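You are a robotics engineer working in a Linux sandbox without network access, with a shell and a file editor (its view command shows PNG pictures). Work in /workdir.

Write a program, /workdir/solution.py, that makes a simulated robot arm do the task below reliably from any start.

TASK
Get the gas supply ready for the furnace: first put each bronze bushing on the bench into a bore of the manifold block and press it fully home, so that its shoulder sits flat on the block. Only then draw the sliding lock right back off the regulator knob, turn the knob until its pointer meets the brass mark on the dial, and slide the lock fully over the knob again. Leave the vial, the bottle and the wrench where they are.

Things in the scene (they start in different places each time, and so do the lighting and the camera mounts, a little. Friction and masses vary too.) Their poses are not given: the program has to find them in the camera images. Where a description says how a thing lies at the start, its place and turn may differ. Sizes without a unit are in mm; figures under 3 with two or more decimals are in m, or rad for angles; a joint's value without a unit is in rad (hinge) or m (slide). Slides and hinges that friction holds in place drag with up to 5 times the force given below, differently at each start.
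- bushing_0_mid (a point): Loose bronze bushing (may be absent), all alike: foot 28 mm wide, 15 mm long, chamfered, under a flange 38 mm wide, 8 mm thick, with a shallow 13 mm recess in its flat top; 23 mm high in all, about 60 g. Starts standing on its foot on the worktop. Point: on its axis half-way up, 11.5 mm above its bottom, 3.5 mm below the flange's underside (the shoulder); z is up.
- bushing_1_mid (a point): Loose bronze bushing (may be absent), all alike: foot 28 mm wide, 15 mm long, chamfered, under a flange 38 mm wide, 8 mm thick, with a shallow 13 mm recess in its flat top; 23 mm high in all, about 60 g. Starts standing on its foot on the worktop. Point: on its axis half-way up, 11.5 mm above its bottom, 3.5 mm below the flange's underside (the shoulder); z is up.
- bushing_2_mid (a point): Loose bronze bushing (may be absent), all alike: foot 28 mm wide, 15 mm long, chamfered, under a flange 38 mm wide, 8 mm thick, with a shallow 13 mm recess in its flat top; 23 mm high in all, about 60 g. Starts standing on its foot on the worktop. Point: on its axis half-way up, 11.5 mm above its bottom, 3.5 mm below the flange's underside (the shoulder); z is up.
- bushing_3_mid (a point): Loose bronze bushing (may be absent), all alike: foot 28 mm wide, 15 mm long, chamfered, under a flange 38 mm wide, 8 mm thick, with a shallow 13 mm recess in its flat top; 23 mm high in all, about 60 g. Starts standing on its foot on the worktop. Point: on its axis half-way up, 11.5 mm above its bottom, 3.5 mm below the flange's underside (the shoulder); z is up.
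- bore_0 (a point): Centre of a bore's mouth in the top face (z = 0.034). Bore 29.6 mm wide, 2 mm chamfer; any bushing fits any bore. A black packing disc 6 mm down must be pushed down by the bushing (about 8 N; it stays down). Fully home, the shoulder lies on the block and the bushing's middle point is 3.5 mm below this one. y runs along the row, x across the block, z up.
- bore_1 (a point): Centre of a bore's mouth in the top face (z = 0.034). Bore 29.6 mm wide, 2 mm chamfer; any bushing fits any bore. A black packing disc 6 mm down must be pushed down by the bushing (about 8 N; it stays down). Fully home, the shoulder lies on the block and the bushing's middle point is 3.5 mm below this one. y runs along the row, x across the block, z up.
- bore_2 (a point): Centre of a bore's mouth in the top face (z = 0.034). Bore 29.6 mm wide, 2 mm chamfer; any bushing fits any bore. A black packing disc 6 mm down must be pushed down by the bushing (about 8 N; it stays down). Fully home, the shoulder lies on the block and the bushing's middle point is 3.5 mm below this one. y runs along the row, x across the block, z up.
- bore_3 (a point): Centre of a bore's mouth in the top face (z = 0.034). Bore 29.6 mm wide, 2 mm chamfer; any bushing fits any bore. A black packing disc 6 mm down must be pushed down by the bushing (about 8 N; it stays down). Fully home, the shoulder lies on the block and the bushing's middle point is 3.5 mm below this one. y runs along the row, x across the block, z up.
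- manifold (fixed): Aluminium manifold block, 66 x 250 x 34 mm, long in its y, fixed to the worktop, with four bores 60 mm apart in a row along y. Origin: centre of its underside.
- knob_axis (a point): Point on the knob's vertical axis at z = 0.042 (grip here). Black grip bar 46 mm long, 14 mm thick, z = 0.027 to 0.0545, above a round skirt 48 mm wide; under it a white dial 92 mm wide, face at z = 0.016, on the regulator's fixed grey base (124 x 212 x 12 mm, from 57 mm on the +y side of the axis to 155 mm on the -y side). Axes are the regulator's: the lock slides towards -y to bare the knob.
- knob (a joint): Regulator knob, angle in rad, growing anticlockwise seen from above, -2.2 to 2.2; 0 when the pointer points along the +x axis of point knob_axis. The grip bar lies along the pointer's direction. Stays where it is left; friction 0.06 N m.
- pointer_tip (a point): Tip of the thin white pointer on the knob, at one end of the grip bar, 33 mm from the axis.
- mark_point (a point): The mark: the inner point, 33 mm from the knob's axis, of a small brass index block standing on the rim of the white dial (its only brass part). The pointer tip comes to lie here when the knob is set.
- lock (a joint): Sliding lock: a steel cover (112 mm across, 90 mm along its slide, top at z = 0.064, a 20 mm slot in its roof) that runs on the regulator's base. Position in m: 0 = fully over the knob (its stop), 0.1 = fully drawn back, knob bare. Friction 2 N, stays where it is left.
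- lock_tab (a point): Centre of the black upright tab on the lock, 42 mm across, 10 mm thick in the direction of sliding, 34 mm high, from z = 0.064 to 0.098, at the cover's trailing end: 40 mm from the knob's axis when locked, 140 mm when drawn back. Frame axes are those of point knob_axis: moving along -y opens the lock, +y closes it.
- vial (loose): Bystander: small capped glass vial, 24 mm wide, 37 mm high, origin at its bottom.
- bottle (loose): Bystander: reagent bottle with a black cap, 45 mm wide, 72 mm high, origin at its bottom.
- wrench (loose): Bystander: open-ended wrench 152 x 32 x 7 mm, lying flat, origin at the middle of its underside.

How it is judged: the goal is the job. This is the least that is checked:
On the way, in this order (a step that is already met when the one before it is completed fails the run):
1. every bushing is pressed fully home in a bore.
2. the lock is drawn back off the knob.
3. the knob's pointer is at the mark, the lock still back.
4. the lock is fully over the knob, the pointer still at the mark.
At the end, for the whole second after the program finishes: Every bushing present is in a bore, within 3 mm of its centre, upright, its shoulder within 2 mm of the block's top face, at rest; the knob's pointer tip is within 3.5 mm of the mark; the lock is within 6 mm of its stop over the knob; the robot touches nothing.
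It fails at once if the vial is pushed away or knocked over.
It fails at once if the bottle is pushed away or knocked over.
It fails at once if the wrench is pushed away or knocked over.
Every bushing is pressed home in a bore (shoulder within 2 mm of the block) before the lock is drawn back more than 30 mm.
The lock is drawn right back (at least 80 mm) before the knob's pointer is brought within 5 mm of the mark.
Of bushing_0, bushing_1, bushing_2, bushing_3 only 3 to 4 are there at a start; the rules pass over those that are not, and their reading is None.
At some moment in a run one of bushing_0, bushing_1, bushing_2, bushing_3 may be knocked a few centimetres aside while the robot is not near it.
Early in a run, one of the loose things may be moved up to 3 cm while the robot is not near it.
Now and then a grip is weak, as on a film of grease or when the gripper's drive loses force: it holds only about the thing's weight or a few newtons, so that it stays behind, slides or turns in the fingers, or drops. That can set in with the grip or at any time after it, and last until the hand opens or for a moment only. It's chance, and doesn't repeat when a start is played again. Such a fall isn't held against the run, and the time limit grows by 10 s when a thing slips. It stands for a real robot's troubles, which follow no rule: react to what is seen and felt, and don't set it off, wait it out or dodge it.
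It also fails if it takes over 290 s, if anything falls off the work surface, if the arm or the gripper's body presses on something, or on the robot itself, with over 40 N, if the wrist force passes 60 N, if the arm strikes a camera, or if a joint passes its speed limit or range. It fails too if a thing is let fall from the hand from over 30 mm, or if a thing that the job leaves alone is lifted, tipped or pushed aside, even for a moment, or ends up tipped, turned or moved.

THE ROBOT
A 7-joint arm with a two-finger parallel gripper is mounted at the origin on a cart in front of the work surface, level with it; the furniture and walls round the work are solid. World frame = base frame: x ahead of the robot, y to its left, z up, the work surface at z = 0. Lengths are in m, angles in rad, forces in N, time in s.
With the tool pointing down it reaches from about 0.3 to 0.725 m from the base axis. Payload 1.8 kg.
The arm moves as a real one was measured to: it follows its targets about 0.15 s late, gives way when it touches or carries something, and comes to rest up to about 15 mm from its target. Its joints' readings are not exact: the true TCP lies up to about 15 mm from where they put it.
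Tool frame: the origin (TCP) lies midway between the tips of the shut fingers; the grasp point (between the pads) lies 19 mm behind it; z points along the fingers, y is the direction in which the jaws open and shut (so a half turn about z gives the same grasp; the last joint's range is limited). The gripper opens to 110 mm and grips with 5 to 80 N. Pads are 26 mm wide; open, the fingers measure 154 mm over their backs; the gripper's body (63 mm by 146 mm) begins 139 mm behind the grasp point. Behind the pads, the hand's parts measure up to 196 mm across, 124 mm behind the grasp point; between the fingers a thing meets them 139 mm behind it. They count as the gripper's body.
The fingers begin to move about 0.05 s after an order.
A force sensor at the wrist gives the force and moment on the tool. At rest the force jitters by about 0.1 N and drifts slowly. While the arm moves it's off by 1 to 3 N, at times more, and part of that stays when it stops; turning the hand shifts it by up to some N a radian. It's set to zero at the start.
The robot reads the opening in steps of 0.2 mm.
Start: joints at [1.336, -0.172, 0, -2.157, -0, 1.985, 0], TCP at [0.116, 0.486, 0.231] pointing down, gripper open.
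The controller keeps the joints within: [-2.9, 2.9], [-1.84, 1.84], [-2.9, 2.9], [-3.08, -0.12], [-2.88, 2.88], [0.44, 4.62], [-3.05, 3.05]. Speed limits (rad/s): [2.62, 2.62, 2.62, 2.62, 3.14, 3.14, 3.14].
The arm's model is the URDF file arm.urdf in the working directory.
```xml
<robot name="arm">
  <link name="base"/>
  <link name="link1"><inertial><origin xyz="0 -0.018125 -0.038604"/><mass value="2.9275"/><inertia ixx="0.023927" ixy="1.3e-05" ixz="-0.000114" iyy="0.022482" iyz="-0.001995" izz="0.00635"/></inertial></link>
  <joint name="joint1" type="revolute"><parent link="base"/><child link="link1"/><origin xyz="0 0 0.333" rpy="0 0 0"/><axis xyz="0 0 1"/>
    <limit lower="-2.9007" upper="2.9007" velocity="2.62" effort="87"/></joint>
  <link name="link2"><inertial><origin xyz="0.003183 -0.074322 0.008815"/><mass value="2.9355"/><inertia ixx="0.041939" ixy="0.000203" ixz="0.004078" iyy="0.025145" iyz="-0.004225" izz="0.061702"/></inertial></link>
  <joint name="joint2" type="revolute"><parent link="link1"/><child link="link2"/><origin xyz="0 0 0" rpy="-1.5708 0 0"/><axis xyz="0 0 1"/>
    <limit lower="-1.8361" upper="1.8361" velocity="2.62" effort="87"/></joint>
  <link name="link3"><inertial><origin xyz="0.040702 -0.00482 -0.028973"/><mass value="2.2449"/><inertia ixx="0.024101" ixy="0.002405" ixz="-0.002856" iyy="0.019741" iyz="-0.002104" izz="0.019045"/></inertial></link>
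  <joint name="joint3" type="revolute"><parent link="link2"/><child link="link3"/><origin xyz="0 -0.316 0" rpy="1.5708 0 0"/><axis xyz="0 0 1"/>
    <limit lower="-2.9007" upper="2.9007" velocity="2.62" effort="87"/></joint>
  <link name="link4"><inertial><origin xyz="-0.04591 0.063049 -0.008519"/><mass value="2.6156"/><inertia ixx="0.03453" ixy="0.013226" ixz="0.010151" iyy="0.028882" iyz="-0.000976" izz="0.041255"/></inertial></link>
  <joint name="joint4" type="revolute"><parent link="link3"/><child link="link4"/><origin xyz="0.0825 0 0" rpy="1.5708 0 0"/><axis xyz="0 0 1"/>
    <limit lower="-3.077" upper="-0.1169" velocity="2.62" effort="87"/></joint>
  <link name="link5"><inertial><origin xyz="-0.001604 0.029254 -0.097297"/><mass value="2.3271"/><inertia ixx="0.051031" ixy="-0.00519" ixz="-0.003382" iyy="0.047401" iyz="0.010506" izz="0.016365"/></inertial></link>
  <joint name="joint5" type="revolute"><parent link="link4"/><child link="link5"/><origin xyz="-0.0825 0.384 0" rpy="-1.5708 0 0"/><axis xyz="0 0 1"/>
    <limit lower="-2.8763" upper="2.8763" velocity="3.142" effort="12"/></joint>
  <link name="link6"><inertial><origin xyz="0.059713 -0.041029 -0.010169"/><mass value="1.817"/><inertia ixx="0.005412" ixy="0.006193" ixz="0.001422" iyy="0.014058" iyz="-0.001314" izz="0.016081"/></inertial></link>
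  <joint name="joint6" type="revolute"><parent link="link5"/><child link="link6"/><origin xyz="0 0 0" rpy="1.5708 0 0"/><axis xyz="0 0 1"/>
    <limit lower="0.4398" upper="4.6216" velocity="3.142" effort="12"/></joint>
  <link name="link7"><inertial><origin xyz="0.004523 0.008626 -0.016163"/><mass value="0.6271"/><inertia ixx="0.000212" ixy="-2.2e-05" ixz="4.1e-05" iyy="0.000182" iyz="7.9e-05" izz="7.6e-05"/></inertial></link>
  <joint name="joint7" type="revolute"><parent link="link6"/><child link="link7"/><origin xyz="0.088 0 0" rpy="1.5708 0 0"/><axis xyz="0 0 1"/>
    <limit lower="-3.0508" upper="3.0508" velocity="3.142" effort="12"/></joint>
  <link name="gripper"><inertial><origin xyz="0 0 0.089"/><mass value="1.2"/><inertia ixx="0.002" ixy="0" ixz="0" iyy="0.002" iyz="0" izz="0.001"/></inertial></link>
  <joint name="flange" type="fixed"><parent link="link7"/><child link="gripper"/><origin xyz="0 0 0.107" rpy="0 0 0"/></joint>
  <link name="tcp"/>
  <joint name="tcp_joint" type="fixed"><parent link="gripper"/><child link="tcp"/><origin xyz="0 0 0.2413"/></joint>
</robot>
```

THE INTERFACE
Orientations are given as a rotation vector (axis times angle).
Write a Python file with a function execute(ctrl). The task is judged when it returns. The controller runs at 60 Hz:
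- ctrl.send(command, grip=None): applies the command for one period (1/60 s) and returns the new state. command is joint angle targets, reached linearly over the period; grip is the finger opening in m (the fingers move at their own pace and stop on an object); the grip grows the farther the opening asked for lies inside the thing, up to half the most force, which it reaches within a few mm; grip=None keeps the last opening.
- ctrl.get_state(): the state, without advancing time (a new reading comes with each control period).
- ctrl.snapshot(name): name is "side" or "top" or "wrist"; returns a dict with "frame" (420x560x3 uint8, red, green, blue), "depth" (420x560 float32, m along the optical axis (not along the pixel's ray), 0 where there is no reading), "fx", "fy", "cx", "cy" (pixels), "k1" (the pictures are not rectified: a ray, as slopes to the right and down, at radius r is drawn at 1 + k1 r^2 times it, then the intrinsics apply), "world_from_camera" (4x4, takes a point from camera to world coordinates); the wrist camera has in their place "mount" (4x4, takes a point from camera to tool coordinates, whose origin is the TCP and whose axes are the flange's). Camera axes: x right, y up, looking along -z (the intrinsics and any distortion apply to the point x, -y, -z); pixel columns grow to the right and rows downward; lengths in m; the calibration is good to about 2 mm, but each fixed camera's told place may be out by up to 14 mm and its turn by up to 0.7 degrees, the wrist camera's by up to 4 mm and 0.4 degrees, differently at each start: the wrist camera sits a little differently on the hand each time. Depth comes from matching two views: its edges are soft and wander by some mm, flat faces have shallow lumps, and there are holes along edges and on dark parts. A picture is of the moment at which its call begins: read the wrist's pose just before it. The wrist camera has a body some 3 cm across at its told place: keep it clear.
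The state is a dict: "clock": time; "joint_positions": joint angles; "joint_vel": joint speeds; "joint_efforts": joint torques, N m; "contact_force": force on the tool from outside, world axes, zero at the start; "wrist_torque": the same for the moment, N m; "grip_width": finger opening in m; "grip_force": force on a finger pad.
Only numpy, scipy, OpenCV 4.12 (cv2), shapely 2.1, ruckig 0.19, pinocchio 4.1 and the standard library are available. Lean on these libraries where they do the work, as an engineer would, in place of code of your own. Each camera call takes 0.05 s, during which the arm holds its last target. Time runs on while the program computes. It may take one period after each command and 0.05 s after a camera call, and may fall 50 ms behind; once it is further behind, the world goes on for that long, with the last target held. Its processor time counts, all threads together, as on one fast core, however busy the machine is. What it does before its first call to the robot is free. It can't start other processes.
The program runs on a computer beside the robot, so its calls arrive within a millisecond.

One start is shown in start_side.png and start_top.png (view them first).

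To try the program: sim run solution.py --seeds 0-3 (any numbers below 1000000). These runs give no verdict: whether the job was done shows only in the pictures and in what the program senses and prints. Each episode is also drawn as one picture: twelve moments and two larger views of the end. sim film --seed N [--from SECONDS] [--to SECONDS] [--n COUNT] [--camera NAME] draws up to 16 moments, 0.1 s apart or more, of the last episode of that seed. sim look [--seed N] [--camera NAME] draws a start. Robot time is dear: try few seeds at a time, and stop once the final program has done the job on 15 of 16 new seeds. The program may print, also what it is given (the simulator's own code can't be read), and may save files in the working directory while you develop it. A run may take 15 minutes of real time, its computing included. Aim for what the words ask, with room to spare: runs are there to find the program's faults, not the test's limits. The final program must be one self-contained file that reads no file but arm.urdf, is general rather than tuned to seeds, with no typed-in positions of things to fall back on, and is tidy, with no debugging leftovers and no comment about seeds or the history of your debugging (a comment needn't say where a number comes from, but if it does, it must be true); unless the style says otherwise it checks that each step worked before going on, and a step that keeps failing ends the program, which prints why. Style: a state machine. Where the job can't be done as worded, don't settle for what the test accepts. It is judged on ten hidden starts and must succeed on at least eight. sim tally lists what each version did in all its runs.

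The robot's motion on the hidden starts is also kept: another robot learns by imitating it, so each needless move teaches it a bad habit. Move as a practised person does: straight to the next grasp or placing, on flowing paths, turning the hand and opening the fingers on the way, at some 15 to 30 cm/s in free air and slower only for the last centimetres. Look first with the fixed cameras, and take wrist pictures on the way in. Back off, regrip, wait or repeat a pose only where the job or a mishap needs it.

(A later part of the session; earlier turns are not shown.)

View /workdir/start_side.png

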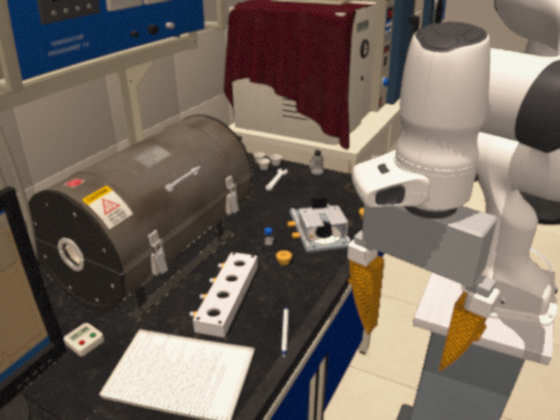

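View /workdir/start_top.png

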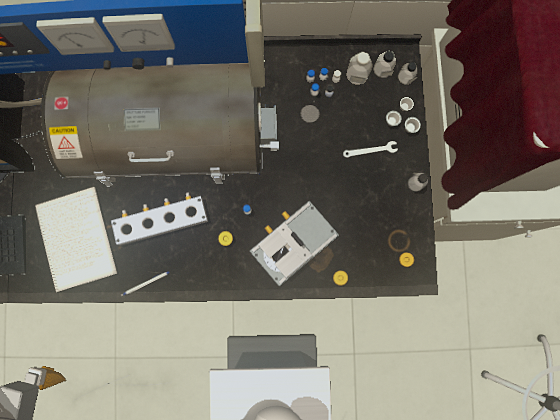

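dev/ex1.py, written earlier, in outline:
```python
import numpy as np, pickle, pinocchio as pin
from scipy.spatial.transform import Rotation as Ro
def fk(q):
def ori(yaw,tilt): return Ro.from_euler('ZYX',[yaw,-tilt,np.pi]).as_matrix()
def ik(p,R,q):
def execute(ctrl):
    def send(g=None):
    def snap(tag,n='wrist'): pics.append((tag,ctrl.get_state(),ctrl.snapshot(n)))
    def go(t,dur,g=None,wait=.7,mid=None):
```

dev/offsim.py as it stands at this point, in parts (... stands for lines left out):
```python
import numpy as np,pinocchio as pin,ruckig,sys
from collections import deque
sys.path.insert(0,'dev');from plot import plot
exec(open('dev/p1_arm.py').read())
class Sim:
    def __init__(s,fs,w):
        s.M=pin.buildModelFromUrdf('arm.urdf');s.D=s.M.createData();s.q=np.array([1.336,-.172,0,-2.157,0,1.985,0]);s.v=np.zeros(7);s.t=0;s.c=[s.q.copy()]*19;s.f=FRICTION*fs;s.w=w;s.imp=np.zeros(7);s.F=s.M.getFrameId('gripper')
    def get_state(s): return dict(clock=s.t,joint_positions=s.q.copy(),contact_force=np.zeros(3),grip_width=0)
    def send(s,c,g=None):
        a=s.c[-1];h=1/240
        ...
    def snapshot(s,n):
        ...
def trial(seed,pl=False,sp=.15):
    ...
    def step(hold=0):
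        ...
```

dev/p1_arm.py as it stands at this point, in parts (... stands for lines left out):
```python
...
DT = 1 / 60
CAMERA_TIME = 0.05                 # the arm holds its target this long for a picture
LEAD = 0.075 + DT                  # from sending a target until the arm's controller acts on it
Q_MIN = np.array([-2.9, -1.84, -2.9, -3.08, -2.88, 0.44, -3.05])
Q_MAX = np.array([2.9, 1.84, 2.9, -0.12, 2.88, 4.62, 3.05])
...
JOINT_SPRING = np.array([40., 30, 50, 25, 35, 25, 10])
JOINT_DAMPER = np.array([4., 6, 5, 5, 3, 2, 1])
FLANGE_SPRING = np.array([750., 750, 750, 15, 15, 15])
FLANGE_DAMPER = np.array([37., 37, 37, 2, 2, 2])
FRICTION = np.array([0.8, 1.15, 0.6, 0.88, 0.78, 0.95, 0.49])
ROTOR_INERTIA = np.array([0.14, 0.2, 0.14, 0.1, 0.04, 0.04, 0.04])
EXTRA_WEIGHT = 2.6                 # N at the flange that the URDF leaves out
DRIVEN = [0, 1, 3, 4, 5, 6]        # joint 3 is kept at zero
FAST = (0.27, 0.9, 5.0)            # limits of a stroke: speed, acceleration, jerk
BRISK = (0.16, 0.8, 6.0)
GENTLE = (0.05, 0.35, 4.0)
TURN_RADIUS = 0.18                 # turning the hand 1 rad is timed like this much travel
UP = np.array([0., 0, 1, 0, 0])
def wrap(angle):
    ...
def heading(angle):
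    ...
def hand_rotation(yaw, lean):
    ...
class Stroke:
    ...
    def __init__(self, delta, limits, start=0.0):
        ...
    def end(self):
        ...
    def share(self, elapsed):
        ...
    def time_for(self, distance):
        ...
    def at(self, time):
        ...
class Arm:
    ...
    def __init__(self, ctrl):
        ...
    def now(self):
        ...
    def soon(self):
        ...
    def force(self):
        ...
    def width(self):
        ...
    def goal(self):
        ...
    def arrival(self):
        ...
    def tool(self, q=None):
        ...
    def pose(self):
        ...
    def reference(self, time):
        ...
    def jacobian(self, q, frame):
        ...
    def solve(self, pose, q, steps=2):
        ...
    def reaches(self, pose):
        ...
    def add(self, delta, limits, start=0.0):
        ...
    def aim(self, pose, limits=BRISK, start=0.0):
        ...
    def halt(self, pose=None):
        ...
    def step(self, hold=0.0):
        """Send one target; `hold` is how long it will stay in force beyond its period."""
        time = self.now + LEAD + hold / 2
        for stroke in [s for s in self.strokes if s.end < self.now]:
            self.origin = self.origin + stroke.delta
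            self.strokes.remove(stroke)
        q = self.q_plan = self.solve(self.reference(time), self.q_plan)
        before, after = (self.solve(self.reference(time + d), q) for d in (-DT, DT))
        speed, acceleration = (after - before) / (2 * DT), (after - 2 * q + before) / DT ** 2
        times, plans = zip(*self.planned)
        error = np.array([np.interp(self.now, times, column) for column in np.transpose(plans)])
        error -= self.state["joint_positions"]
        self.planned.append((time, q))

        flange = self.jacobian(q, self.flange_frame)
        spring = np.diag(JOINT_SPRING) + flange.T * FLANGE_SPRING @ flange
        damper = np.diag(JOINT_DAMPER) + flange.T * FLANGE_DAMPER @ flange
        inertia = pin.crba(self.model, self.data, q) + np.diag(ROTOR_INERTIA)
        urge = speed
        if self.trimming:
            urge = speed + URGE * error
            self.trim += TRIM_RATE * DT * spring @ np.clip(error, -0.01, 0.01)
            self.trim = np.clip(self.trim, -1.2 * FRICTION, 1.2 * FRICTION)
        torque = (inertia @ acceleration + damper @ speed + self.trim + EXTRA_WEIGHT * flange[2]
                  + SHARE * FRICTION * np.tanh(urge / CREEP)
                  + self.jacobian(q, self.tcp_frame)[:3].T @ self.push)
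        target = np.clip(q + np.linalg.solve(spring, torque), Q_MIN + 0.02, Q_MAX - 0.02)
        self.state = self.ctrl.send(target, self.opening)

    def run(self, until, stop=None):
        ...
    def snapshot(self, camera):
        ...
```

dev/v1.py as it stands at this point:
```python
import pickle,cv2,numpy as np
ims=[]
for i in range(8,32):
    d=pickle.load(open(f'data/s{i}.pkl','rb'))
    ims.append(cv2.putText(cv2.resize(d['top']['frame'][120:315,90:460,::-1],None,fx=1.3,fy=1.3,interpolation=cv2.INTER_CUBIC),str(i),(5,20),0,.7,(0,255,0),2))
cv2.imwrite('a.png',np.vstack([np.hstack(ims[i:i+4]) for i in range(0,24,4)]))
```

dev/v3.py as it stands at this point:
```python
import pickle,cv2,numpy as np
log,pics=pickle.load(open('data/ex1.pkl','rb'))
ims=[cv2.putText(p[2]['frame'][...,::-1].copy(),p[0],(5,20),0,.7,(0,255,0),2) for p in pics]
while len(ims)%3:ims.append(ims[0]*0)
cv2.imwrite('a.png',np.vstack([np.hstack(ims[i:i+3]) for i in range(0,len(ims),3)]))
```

```bash
cd /workdir; python3 - <<'E'
s=open('dev/p1_arm.py').read()
s=s.replace("URGE * error","2.0 * error").replace("TRIM_RATE * DT","2.5 * DT").replace("SHARE * FRICTION * np.tanh(urge / CREEP)","FRICTION * np.tanh(urge / 0.008)")
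open('dev/p1_arm.py','w').write(s)
E
cat > dev/p0_head.py <<'E'
"""Seat the bushings in the manifold, then unlock, set and lock the regulator knob.

The top camera gives the layout and a height map to plan in; the wrist camera refines each
target on the way in and checks each result. The job itself is the state machine `Job`.
"""
from collections import deque, namedtuple
from functools import cached_property

import cv2
import numpy as np
import pinocchio as pin
import ruckig
from scipy.optimize import least_squares
from scipy.spatial.transform import Rotation

cv2.setNumThreads(1)

# ---------------------------------------------------------------- the parts (m)

BUSHING_HEIGHT, FLANGE_RADIUS, FLANGE_THICKNESS, FOOT_LENGTH = 0.023, 0.019, 0.008, 0.015
BLOCK_SIZE, BLOCK_TOP = (0.066, 0.250), 0.034
BORE_RADIUS, BORE_OFFSETS = 0.0148, np.array([-0.09, -0.03, 0.03, 0.09])
SEATED_TOP = BLOCK_TOP + FLANGE_THICKNESS
BASE_SIZE, BASE_TOP, BASE_TO_AXIS = (0.124, 0.212), 0.012, 0.049
COVER_SIZE, COVER_TOP = (0.112, 0.090), 0.064
TAB_SIZE, TAB_TOP, TAB_LOCKED, LOCK_TRAVEL = (0.042, 0.010), 0.098, 0.040, 0.100
DIAL_RADIUS, DIAL_TOP, POINTER_RADIUS, KNOB_RANGE = 0.046, 0.016, 0.033, 2.2
BAR_SIZE, BAR_TOP = (0.046, 0.014), 0.0545
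VIAL_RADIUS, VIAL_TOP = 0.012, 0.037

E
cat > dev/p2_view.py <<'E'
# ---------------------------------------------------------------- pictures

# One finger's outline in tool axes: height behind the tip, half width, thickness.
FINGER_SECTIONS = [(0.0, 0.008, 0.003), (0.03, 0.012, 0.022), (0.07, 0.013, 0.042), (0.14, 0.016, 0.046)]
FINGERTIP_CORNER = np.array([0.007, 0.0, 0.0])     # the corner nearest the camera, fingers shut


class View:
    """A picture with its camera's pose, turned and shifted so that the worktop is z = 0."""

    ray_tables = {}

    def __init__(self, shot, pose, tool=None, width=None):
        self.shot, self.depth, self.pose, self.width = shot, shot["depth"], pose, width
        self.rgb, self.tool, self.floor = shot["frame"], tool, 0.0
        self.focal, self.centre = np.array([shot["fx"], shot["fy"]]), np.array([shot["cx"], shot["cy"]])
        if shot["fx"] not in self.ray_tables:
            pixels = np.dstack(np.mgrid[:self.depth.shape[0], :self.depth.shape[1]][::-1])
            self.ray_tables[shot["fx"]] = self.rays(pixels).astype(np.float32)
        self.ray_table = self.ray_tables[shot["fx"]]

    def level(self):
        """Fit the worktop. `floor` becomes its height in the arm's own coordinates, and the
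        colours are balanced on its neutral grey. Returns the view, or None without a worktop."""
        depth, rgb = self.depth[::5, ::5], self.rgb[::5, ::5]
        points = (self.ray_table[::5, ::5] * depth[..., None]) @ self.pose[:3, :3].T + self.pose[:3, 3]
        keep = (depth > 0) & (np.abs(points[..., 2]) < 0.04) & (rgb.max(axis=2) < 110)
        pivot = (self.pose if self.tool is None else self.tool)[:3, 3]
        points, rgb = points[keep], rgb[keep]
        if len(points) < 300:
            return None
        design = np.c_[points[:, :2] - pivot[:2], np.ones(len(points))]
        plane = np.array([0, 0, np.median(points[:, 2])])
        for _ in range(5):
            error = np.abs(points[:, 2] - design @ plane)
            near = error < 2.5 * np.median(error)
            plane = np.linalg.lstsq(design[near], points[near, 2], rcond=None)[0]
        turn = Rotation.from_rotvec([-plane[1], plane[0], 0]).as_matrix()
        fix = np.eye(4)
        fix[:3, :3], fix[:3, 3] = turn, pivot - turn @ pivot - [0, 0, plane[2]]
        self.pose, self.floor = fix @ self.pose, plane[2]
        if self.tool is not None:
            self.tool = fix @ self.tool
        bench = rgb[near].mean(axis=0)
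        self.bench = bench.mean()
        self.rgb = cv2.transform(self.rgb, np.diag(self.bench / bench))
        return self

    def rays(self, pixels):
        drawn = (pixels - self.centre) / self.focal
        slope = drawn
        for _ in range(6):
            slope = drawn / (1 + self.shot["k1"] * (slope ** 2).sum(axis=-1, keepdims=True))
        return np.stack([slope[..., 0], -slope[..., 1], -np.ones(slope.shape[:-1])], axis=-1)

    def project(self, points):
        local = (points - self.pose[:3, 3]) @ self.pose[:3, :3]
        slope = local[..., :2] * [1, -1] / -local[..., 2:]
        return slope * (1 + self.shot["k1"] * (slope ** 2).sum(axis=-1, keepdims=True)) * self.focal + self.centre

    def on_plane(self, pixels, z):
        rays = self.rays(pixels) @ self.pose[:3, :3].T
        return self.pose[:2, 3] + rays[..., :2] * (z - self.pose[2, 3]) / rays[..., 2:]

    def sample(self, image, xy, z):
        """The image's values where the points xy (rows x columns x 2) at height z appear."""
        pixels = self.project(np.dstack([xy, np.full(xy.shape[:2], z)])).astype(np.float32)
        return cv2.remap(image, pixels, None, cv2.INTER_LINEAR)

    @cached_property
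    def points(self):
        """World point of each pixel; NaN without a depth reading."""
        depth = np.where(self.depth > 0, self.depth, np.nan)
        return cv2.transform(self.ray_table * depth[..., None], self.pose[:3])

    @cached_property
    def height(self):
        return np.ascontiguousarray(self.points[..., 2])

    @cached_property
    def channels(self):
        return cv2.split(cv2.GaussianBlur(self.rgb, (3, 3), 0.6).astype(np.float32))

    @cached_property
    def paleness(self):
        red, green, blue = self.channels
        return np.minimum(np.minimum(red, green), blue)

    @cached_property
    def bronze(self):
        red, green, blue = self.channels
        yellow = np.minimum(red, green) - blue
        return (yellow > 0.19 * red) & (yellow > 0.5 * self.bench + 4) & ~self.hand

    @cached_property
    def hand(self):
        """Pixels that the robot's own hand covers."""
        if self.tool is None:
            return np.zeros(self.depth.shape, bool)
        mask = ((self.depth > 0) & (self.depth < 0.15)).astype(np.uint8)
        for side in (-1, 1):
            corners = np.array([(x, side * (self.width / 2 + y), -back) for back, half, thick in FINGER_SECTIONS
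                                for x in (-half, half) for y in (0, thick)])
            pixels = self.project(corners @ self.tool[:3, :3].T + self.tool[:3, 3])
            cv2.fillConvexPoly(mask, cv2.convexHull(np.rint(pixels).astype(np.int32)), 1)
        return cv2.dilate(mask, np.ones((5, 5), np.uint8)) > 0


def calibrate_mount(shot, width):
    """The wrist camera's mount, shifted so that the open fingertips appear where they are seen."""
    view = View(shot, shot["mount"])
    red, _, blue = view.channels
    orange = (red - blue) / (red + blue + 1)
    corners = np.array([FINGERTIP_CORNER + [0, side * width / 2, 0] for side in (-1, 1)])
    seen = []
    for corner, outward in zip(np.rint(view.project(corners)).astype(int), (-1, 1)):
        origin = corner - [35, 14]
        patch = orange[origin[1]:origin[1] + 45, origin[0]:origin[0] + 71]
        mask = cv2.resize(patch, None, fx=4, fy=4) > 0.7 * np.percentile(patch, 90)
        outline = max(blobs(mask, 1), key=len, default=None)
        if outline is None:
            return shot["mount"]
        outline = (outline + 0.5) / 4 - 0.5 + origin
        tip = outline[np.argmin(outline[:, 1] + 0.3 * outward * outline[:, 0])]
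        out, down = ((outline - tip) * [outward, 1]).T
        inner = outline[(down > 3) & (down < 14) & (out < 3)]
        upper = outline[(out > 3) & (out < 18) & (down < out + 1)]
        if min(len(inner), len(upper)) < 10:
            return shot["mount"]
        a, b = np.polyfit(inner[:, 1], inner[:, 0], 1)
        c, d = np.polyfit(upper[:, 0], upper[:, 1], 1)
        seen.append(np.linalg.solve([[1, -a], [-c, 1]], [b, d]))
    shift = least_squares(lambda s: (view.project(corners - s) - seen).ravel(), np.zeros(3), x_scale=1e-3).x
    mount = np.array(shot["mount"])
    if np.linalg.norm(shift) < 0.008:
        mount[:3, 3] += shift
    return mount


def blobs(mask, least_area):
    """Outlines of the mask's connected parts, in pixels."""
    outlines = cv2.findContours(mask.astype(np.uint8), cv2.RETR_EXTERNAL, cv2.CHAIN_APPROX_NONE)[0]
    return [o[:, 0] for o in outlines if cv2.contourArea(o) >= least_area]


def fit_circle(xy, radius, centre, tolerance):
    """Centre of a circle of known radius through most of the points, and the share of its rim they cover."""
    near = np.zeros(len(xy), bool)
    for scale in (6, 4, 3, 2, 1.5, 1, 1, 1):
        offset = xy - centre
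        distance = np.linalg.norm(offset, axis=1) + 1e-9
        near = np.abs(distance - radius) < scale * tolerance
        if near.sum() < 8:
            return centre, 0.0
        centre = centre + np.linalg.lstsq((offset / distance[:, None])[near], distance[near] - radius, rcond=0.05)[0]
    sectors = (np.arctan2(*(xy[near] - centre).T) * 12 / np.pi) // 1
    return centre, len(np.unique(sectors)) / 24


def disc(centre, radii, count=24):
    """Points on rings round a centre (rings x count x 2)."""
    return centre + np.multiply.outer(radii, heading(np.arange(count) * 2 * np.pi / count).T)


def rectangle(centre, size, angle):
    corners = np.array([[1, 1], [1, -1], [-1, -1], [-1, 1]]) * size / 2
    return centre + corners @ np.array([heading(angle), heading(angle + np.pi / 2)])


class Grid:
    """Square cells over the part of the bench in reach; rows run along x, columns along y."""

    LOW, HIGH = np.array([0.0, -0.64]), np.array([0.88, 0.64])

    def __init__(self, cell):
        self.cell = cell
        self.shape = tuple(np.rint((self.HIGH - self.LOW) / cell).astype(int))

    def centres(self):
        return self.LOW + np.dstack(np.indices(self.shape)) * self.cell

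    def index(self, xy):
        cells = np.clip(np.rint((xy - self.LOW) / self.cell).astype(int), 0, np.array(self.shape) - 1)
        return cells[..., 0], cells[..., 1]


def find_plate(view, size, z, holes=()):
    """Centre and turn (modulo a half turn) of a pale rectangle with dark holes along its y."""
    pale = np.clip((view.paleness - view.bench - 10) / 35, 0, 1)
    pale[(view.height < -0.03) | (view.height > 0.12)] = 0

    def best(xy, angles, cell):
        image, results = view.sample(pale, xy, z), []
        half = int((np.hypot(*size) / 2 + 0.012) / cell)
        offsets = (np.dstack(np.indices((2 * half + 1,) * 2)) - half) * cell
        for angle in angles:
            x, y = offsets @ heading(angle), offsets @ heading(angle + np.pi / 2)
            outside = np.maximum(np.abs(x) - size[0] / 2, np.abs(y) - size[1] / 2)
            weights = np.clip(-outside / cell * 2, -1, 1) * (outside < 0.015)
            weights[outside < -0.012] *= 0.4
            for hole in holes:
                weights[np.hypot(x, y - hole) < BORE_RADIUS] = -1.5
            score = cv2.filter2D(image, -1, (weights / weights[weights > 0].sum()).astype(np.float32),
                                 borderType=cv2.BORDER_CONSTANT)
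            results.append((score.max(), xy[np.unravel_index(score.argmax(), score.shape)], angle))
        return max(results, key=lambda result: result[0])

    _, centre, angle = best(Grid(0.007).centres(), np.arange(-np.pi / 2, np.pi / 2, 0.1), 0.007)
    nearby = centre + (np.dstack(np.indices((121, 121))) - 60) * 0.0025
    score, centre, angle = best(nearby, angle + np.arange(-0.08, 0.081, 0.01), 0.0025)
    return (centre, angle) if score > 0.5 else None


def find_regulator(view):
    """The knob's axis and the regulator's turn, from the base and from which end bears the cover."""
    plate = find_plate(view, BASE_SIZE, BASE_TOP)
    if plate is None:
        return None
    centre, angle = plate
    ends = [np.nanmedian(view.sample(view.height, disc(centre + side * BASE_TO_AXIS * heading(angle + np.pi / 2),
                                                      [0.02, 0.03]), BASE_TOP)) for side in (1, -1)]
    angle = wrap(angle + np.pi * (ends[1] > ends[0]))
    return centre + BASE_TO_AXIS * heading(angle + np.pi / 2), angle


def find_vials(view):
    """Places of blue caps, which are too small to show well in the top camera's depth."""
    red, _, blue = view.channels
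    caps = blobs((blue > 1.6 * red + 20) & ~(np.abs(view.height - 0.02) > 0.05), 6)
    return [view.on_plane(cap.mean(axis=0), VIAL_TOP) for cap in caps]


Bushing = namedtuple("Bushing", "xy top")


def find_bushings(view):
    """Bushings seen as round flanges, with the height of their tops."""
    found = []
    edge = cv2.dilate(view.hand.astype(np.uint8), np.ones((3, 3), np.uint8)) > 0
    for outline in blobs(view.bronze, 60):
        x, y, w, h = cv2.boundingRect(outline)
        inside = np.zeros((h, w), np.uint8)
        cv2.drawContours(inside, [outline - [x, y]], 0, 1, -1)
        depth = cv2.distanceTransform(np.pad(inside, 1), cv2.DIST_L2, 3)[1:-1, 1:-1]
        heights = view.height[y:y + h, x:x + w][depth > 0.4 * depth.max()]
        if np.isnan(heights).all():
            continue
        top = np.nanmedian(heights)
        if not 0.004 < top < (0.09 if view.tool is None else 0.3):
            continue
        pixel = (view.pose[2, 3] - top) / view.focal[0]
        middle = top - FLANGE_THICKNESS / 2
        rim = view.on_plane(outline[~edge[outline[:, 1], outline[:, 0]]], middle)
        start = view.on_plane(np.array(np.unravel_index(depth.argmax(), depth.shape))[::-1] + [x, y], middle)
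        centre, share = fit_circle(rim, FLANGE_RADIUS, start, max(0.0015, pixel))
        if share > 0.45 and depth.max() * pixel > 0.55 * FLANGE_RADIUS:
            found.append(Bushing(centre, top))
    return found


def find_bores(view, expected, reach):
    """Centres of the empty bores seen near the expected places: {index: (xy, weight)}."""
    z = BLOCK_TOP - 0.004              # between the chamfer and the black disc
    radii = np.arange(0.003, 0.024, 0.0005)
    hidden = (view.hand | cv2.dilate(view.bronze.astype(np.uint8), np.ones((5, 5), np.uint8)).astype(bool))
    visible = (~hidden).astype(np.float32)
    offsets = (np.dstack(np.indices((2 * int(reach / 0.001) + 51,) * 2)) - int(reach / 0.001) - 25) * 0.001
    distance = np.hypot(*(np.indices((45, 45)) - 22)) * 0.001
    inner, outer = (distance < 0.012).astype(np.float32), (np.abs(distance - 0.0195) < 0.0025).astype(np.float32)
    found = {}
    for index, guess in enumerate(expected):
        seen = view.sample(visible, guess + offsets, z)
        dark = (view.sample(view.paleness, guess + offsets, z) < 1.5 * view.bench) * seen
        score = np.minimum(cv2.filter2D(dark, -1, inner / inner.sum()), cv2.filter2D(seen - dark, -1, outer / outer.sum()))
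        score[np.linalg.norm(offsets, axis=2) > reach] = 0
        if score.max() < 0.55:
            continue
        centre = guess + offsets[np.unravel_index(score.argmax(), score.shape)]
        spokes = disc(centre, radii, 48)
        profile = view.sample(view.paleness, spokes, z)
        black = np.median(profile[:8])
        bright = profile > black + 0.3 * (np.percentile(profile[-8:], 40) - black)
        first = bright.argmax(axis=0)
        blocked = np.cumsum(view.sample(visible, spokes, z) < 0.99, axis=0)[first, np.arange(48)] > 0
        rim = spokes[first, np.arange(48)][bright.any(axis=0) & ~blocked]
        if len(rim) < 24:
            continue
        centre, share = fit_circle(rim, BORE_RADIUS - 0.0005, centre, 0.0012)
        if share > 0.6:
            slant = np.linalg.norm(centre - view.pose[:2, 3]) / (view.pose[2, 3] - z)
            found[index] = centre, share ** 2 / (0.25 ** 2 + slant ** 2)
    return found

E
cat > dev/lib.py <<'E'
import pickle
for f in('p0_head','p1_arm','p2_view'): exec(open(f'dev/{f}.py').read())
np.set_printoptions(precision=4,suppress=True,linewidth=170)
def sheet(ims,n,fn='a.png'):
    ims=list(ims)
    while len(ims)%n:ims.append(ims[0]*0)
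    cv2.imwrite(fn,np.vstack([np.hstack(ims[i:i+n]) for i in range(0,len(ims),n)]))
def draw(im,v,xy,z,c=(0,255,0),k=1):
    xy=np.reshape(xy,(-1,2));p=v.project(np.c_[xy,np.full(len(xy),z)]);cv2.polylines(im,[np.rint(((p+.5)*k-.5)*16).astype(np.int32)],True,c,1,cv2.LINE_AA,4)
E
cat > dev/t1.py <<'E'
exec(open('dev/lib.py').read());import time
ims=[];sh=[]
for i in range(32):
    d=pickle.load(open(f'data/s{i}.pkl','rb'));t=time.time()
    m=calibrate_mount(d['wrist'],d['state']['grip_width']);sh.append((m-d['wrist']['mount'])[:3,3]*1e3)
    v=View(d['top'],d['top']['world_from_camera']).level()
    man=find_plate(v,BLOCK_SIZE,BLOCK_TOP,BORE_OFFSETS);reg=find_regulator(v);b=find_bushings(v);vi=find_vials(v)
    w=View(d['wrist'],m);P=w.points;f=(abs(P[...,0]-.012)<.004)&(P[...,2]>-.11)&(P[...,2]<-.05)
    print(i,'%.2f'%(time.time()-t),sh[-1].round(1),'%.1f'%(np.median(P[f][:,0])*1e3),'%.1f %.0f'%(v.floor*1e3,v.bench),man,reg,np.array([x.top for x in b]),len(vi))
    im=v.rgb[...,::-1].copy();draw(im,v,rectangle(man[0],BLOCK_SIZE,man[1]),BLOCK_TOP);draw(im,v,rectangle(reg[0]-.049*heading(reg[1]+np.pi/2),BASE_SIZE,reg[1]),.012)
    draw(im,v,disc(reg[0],[.01]),.012,(0,0,255))
    for x in b:draw(im,v,disc(x.xy,[.024]),.02,(255,0,255))
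    for x in vi:draw(im,v,disc(x,[.02]),.037)
    ims.append(im[120:315,90:460])
print(np.mean(sh,0),np.std(sh,0));sheet(ims,5)
log,pics=pickle.load(open('data/ex1.pkl','rb'));m=calibrate_mount(pics[0][2],pics[0][1]['grip_width'])
import sys;sys.path.insert(0,'dev');from ex1 import fk
ims=[];ex=np.array([.51,.257])+np.outer(BORE_OFFSETS,heading(-.31+np.pi/2))
for tag,s,p in pics[2:]:
    if 'mount' not in p:continue
    t=time.time();T=fk(s['joint_positions']);v=View(p,T@m,T,s['grip_width']).level();b=find_bushings(v);bo=find_bores(v,ex,.025)
    print(tag,'%.3f'%(time.time()-t),'floor %.4f tcp %.4f'%(v.floor,v.tool[2,3]),v.bench,[(x.xy,round(x.top,4)) for x in b],'\n     ',{k:x[0] for k,x in bo.items()})
    im=v.rgb[...,::-1].copy();cv2.drawContours(im,blobs(v.hand,1),-1,(0,0,255))
    for x in b:draw(im,v,disc(x.xy,[.019]),x.top,(255,0,255))
    for x in bo.values():draw(im,v,disc(x[0],[.0168]),.034)
    ims.append(im)
sheet(ims,3,'b.png')
E
python3 dev/t1.py
```

View /workdir/a.png

View /workdir/b.png

```text
0 0.21 [-4.9  0.2  5.8] nan 10.4 52 (array([0.5205, 0.256 ]), np.float64(-0.31079632679489544)) (array([ 0.6134, -0.2088]), np.float64(-0.3407963267948957)) [0.0199 0.0199 0.0223 0.0228] 11
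1 0.14 [0. 0. 0.] 11.0 3.5 51 (array([0.539 , 0.1765]), np.float64(0.25920367320510496)) (array([ 0.6342, -0.0788]), np.float64(-0.23079632679489537)) [0.0181 0.0169 0.0167] 9
2 0.14 [-4.6 -0.6  5. ] nan 11.7 53 (array([0.5365, 0.2655]), np.float64(-0.25079632679489544)) (array([ 0.6118, -0.1113]), np.float64(0.17920367320510477)) [0.0216 0.0202 0.0145 0.0186] 8
3 0.13 [0. 0. 0.] 13.4 11.1 54 (array([0.5065, 0.2045]), np.float64(0.039203673205104816)) (array([ 0.6758, -0.0738]), np.float64(-0.3707963267948955)) [0.0169 0.0223 0.0213 0.0196] 12
4 0.13 [0. 0. 0.] 14.1 -6.6 51 (array([0.5695, 0.205 ]), np.float64(-0.25079632679489544)) (array([ 0.5698, -0.174 ]), np.float64(-0.3507963267948955)) [0.0182 0.0211 0.0189 0.0231] 10
5 0.13 [0. 0. 0.] 15.4 -8.6 52 (array([0.5995, 0.1885]), np.float64(-0.14079632679489537)) (array([ 0.509, -0.122]), np.float64(-0.010796326794895172)) [0.0178 0.018  0.0226] 11
6 0.13 [0. 0. 0.] 12.6 -0.4 58 (array([0.5485, 0.2795]), np.float64(-0.07079632679489527)) (array([ 0.5667, -0.0009]), np.float64(0.44920367320510524)) [0.0207 0.02   0.0171 0.0248] 10
7 0.13 [0. 0. 0.] 12.9 -3.7 50 (array([0.5435, 0.249 ]), np.float64(-0.16079632679489536)) (array([ 0.6397, -0.133 ]), np.float64(-0.2507963267948954)) [0.0181 0.0206 0.0186] 9
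8 0.13 [0. 0. 0.] 12.4 11.8 55 (array([0.567 , 0.2885]), np.float64(0.16920367320510488)) (array([ 0.5383, -0.2188]), np.float64(-0.3707963267948955)) [0.0146 0.0225 0.0181] 9
9 0.13 [0. 0. 0.] 13.2 1.7 47 (array([0.5835, 0.2815]), np.float64(0.16920367320510488)) (array([ 0.617 , -0.0633]), np.float64(0.2692036732051051)) [0.0242 0.0214 0.022 ] 10
10 0.13 [-4.6  3.   1.4] 8.1 -1.9 57 (array([0.5295, 0.244 ]), np.float64(-0.22079632679489533)) (array([ 0.6336, -0.1843]), np.float64(-0.2707963267948954)) [0.0191 0.0232 0.0261 0.015 ] 9
11 0.13 [-4.1 -1.2  3.2] nan 1.3 50 (array([0.511, 0.256]), np.float64(-0.2807963267948954)) (array([ 0.5258, -0.1436]), np.float64(-0.4607963267948958)) [0.021  0.0178 0.0222] 7
12 0.13 [0. 0. 0.] 13.8 -7.6 48 (array([0.5085, 0.2305]), np.float64(-0.19079632679489533)) (array([ 0.6311, -0.108 ]), np.float64(0.3192036732051049)) [0.0192 0.0189 0.021  0.0237] 10
13 0.13 [0. 0. 0.] 13.0 7.8 60 (array([0.5345, 0.2395]), np.float64(-0.14079632679489537)) (array([ 0.5926, -0.1438]), np.float64(-0.6607963267948955)) [0.0198 0.0209 0.0214 0.0221] 12
14 0.13 [0. 0. 0.] 11.4 1.7 52 (array([0.5625, 0.2325]), np.float64(0.239203673205105)) (array([ 0.5866, -0.0897]), np.float64(0.07920367320510513)) [0.0218 0.0178 0.0202 0.0183] 12
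15 0.14 [0. 0. 0.] 13.6 -3.4 62 (array([0.49 , 0.221]), np.float64(-0.26079632679489545)) (array([ 0.668 , -0.1333]), np.float64(0.2692036732051051)) [0.0205 0.0202 0.0213] 8
16 0.14 [0. 0. 0.] 11.1 -5.7 53 (array([0.5225, 0.2045]), np.float64(-0.11079632679489525)) (array([ 0.6525, -0.0637]), np.float64(-0.08079632679489546)) [0.0197 0.0194 0.022 ] 9
17 0.15 [0. 0. 0.] 15.0 -1.8 58 (array([0.4785, 0.193 ]), np.float64(-0.07079632679489527)) (array([ 0.6284, -0.0548]), np.float64(-0.11079632679489526)) [0.0256 0.0255 0.0181] 9
18 0.14 [0. 0. 0.] 10.6 -17.8 53 (array([0.5205, 0.2375]), np.float64(-0.25079632679489544)) (array([ 0.6267, -0.1436]), np.float64(0.15920367320510476)) [0.0197 0.0225 0.023  0.0191] 9
19 0.14 [0. 0. 0.] 11.9 -8.4 58 (array([0.5625, 0.305 ]), np.float64(-0.25079632679489544)) (array([ 0.6681, -0.1455]), np.float64(0.029203673205104863)) [0.0204 0.0186 0.024  0.0215] 12
20 0.14 [0. 0. 0.] 13.3 0.1 57 (array([0.5625, 0.284 ]), np.float64(0.019203673205104826)) (array([ 0.5724, -0.0908]), np.float64(0.22920367320510504)) [0.0223 0.0207 0.0197] 12
21 0.14 [0. 0. 0.] 14.4 12.6 61 (array([0.5695, 0.1745]), np.float64(-0.25079632679489544)) (array([ 0.6552, -0.1575]), np.float64(0.14920367320510497)) [0.0234 0.0208 0.018 ] 8
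22 0.14 [-6.1 -0.4  5.1] 8.2 6.3 56 (array([0.574 , 0.1975]), np.float64(0.07920367320510494)) (array([ 0.5091, -0.1432]), np.float64(0.08920367320510492)) [0.0202 0.019  0.0202 0.0193] 9
23 0.13 [0. 0. 0.] 11.9 1.9 50 (array([0.567 , 0.2535]), np.float64(-0.25079632679489544)) (array([ 0.5089, -0.0567]), np.float64(-0.10079632679489503)) [0.0186 0.016  0.0216] 10
24 0.13 [0. 0. 0.] 14.3 -12.1 57 (array([0.516, 0.207]), np.float64(0.009203673205104831)) (array([ 0.6344, -0.1082]), np.float64(-0.4407963267948958)) [0.0169 0.0183 0.0184] 12
25 0.13 [-5.2  3.1  3.2] 8.1 -17.4 62 (array([0.4525, 0.1255]), np.float64(-0.07079632679489527)) (array([ 0.6434, -0.1434]), np.float64(-0.13079632679489528)) [0.0168 0.0215 0.0255 0.0215] 9
26 0.13 [-3.6  1.3  5. ] 8.1 3.3 57 (array([0.5295, 0.2305]), np.float64(0.10920367320510492)) (array([ 0.5331, -0.0125]), np.float64(0.029203673205104863)) [0.0215 0.0217 0.0231 0.0222] 10
27 0.14 [0. 0. 0.] 13.5 -7.3 52 (array([0.546, 0.249]), np.float64(-0.11079632679489525)) (array([ 0.6459, -0.128 ]), np.float64(0.24920367320510506)) [0.0159 0.0178 0.0181] 9
28 0.13 [0. 0. 0.] 15.0 -9.0 49 (array([0.56 , 0.214]), np.float64(-0.25079632679489544)) (array([ 0.6145, -0.0986]), np.float64(-0.06079632679489544)) [0.0208 0.0235 0.0223] 10
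29 0.13 [0. 0. 0.] 11.1 -6.9 50 (array([0.5835, 0.263 ]), np.float64(-0.14079632679489537)) (array([ 0.6622, -0.1738]), np.float64(0.10920367320510493)) [0.0204 0.0233 0.0218] 10
30 0.13 [-5.6  1.1  4.6] nan -7.9 56 (array([0.567 , 0.2255]), np.float64(0.04920367320510481)) (array([ 0.6802, -0.0952]), np.float64(-0.22079632679489558)) [0.023  0.0232 0.0224 0.0173] 9
31 0.13 [0. 0. 0.] 15.0 -0.4 48 (array([0.5065, 0.1815]), np.float64(-0.020796326794895154)) (array([ 0.6218, -0.1887]), np.float64(0.2192036732051048)) [0.0215 0.0196 0.0252] 11
[-1.2139  0.2058  1.0418] [2.1363 0.8386 1.9244]
man_hi 0.019 floor 0.0040 tcp 0.1525 41.56816182937555 [(array([0.5017, 0.064 ]), np.float32(0.0225))] 
      {1: array([0.5047, 0.2321]), 2: array([0.5219, 0.2886]), 3: array([0.5398, 0.3455])}
man_lo 0.019 floor 0.0034 tcp 0.0722 42.28772593526691 [(array([0.5027, 0.0648]), np.float32(0.0227))] 
      {1: array([0.5059, 0.2327]), 2: array([0.5233, 0.2887]), 3: array([0.5409, 0.346 ])}
man_lo_v 0.018 floor 0.0041 tcp 0.0724 42.21279792392269 [(array([0.5015, 0.0627]), np.float32(0.0227))] 
      {2: array([0.5239, 0.287 ]), 3: array([0.5413, 0.3439])}
mv2 0.019 floor 0.0039 tcp 0.0727 43.942896389324964 [(array([0.5021, 0.0631]), np.float32(0.0225))] 
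      {1: array([0.5057, 0.2291]), 2: array([0.524 , 0.2863]), 3: array([0.5419, 0.3419])}
bush 0.020 floor 0.0032 tcp 0.0923 44.01194743130227 [(array([0.5038, 0.063 ]), np.float32(0.0225)), (array([ 0.5088, -0.1365]), np.float32(0.0226))] 
      {0: array([0.4889, 0.1707]), 1: array([0.5072, 0.2271])}
shut 0.019 floor 0.0024 tcp 0.0244 42.23998481108791 [(array([0.504 , 0.0623]), np.float32(0.0225))] 
      {0: array([0.4896, 0.1686])}
t0 0.018 floor 0.0020 tcp 0.0032 41.5336478605596 [(array([0.504 , 0.0622]), np.float32(0.0225))] 
      {0: array([0.4896, 0.1685])}
t.3 0.019 floor 0.0008 tcp 0.0065 46.85317173178968 [(array([0.5047, 0.0645]), np.float32(0.0225))] 
      {0: array([0.4877, 0.1706])}
t-.3 0.017 floor 0.0028 tcp 0.0032 39.718460648148145 [(array([0.5023, 0.0601]), np.float32(0.0225))] 
      {}
reg 0.018 floor 0.0052 tcp 0.1411 60.037851037851034 [] 
      {}
reg2 0.017 floor 0.0047 tcp 0.1200 53.19848612279227 [(array([0.5034, 0.0623]), np.float32(0.0226)), (array([ 0.4743, -0.2808]), np.float32(0.0225))] 
      {}
numpy/_core/fromnumeric.py:3860: RuntimeWarning: Mean of empty slice.
  return _methods._mean(a, axis=axis, dtype=dtype,
numpy/_core/_methods.py:144: RuntimeWarning: invalid value encountered in divide
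  ret = ret.dtype.type(ret / rcount)
```

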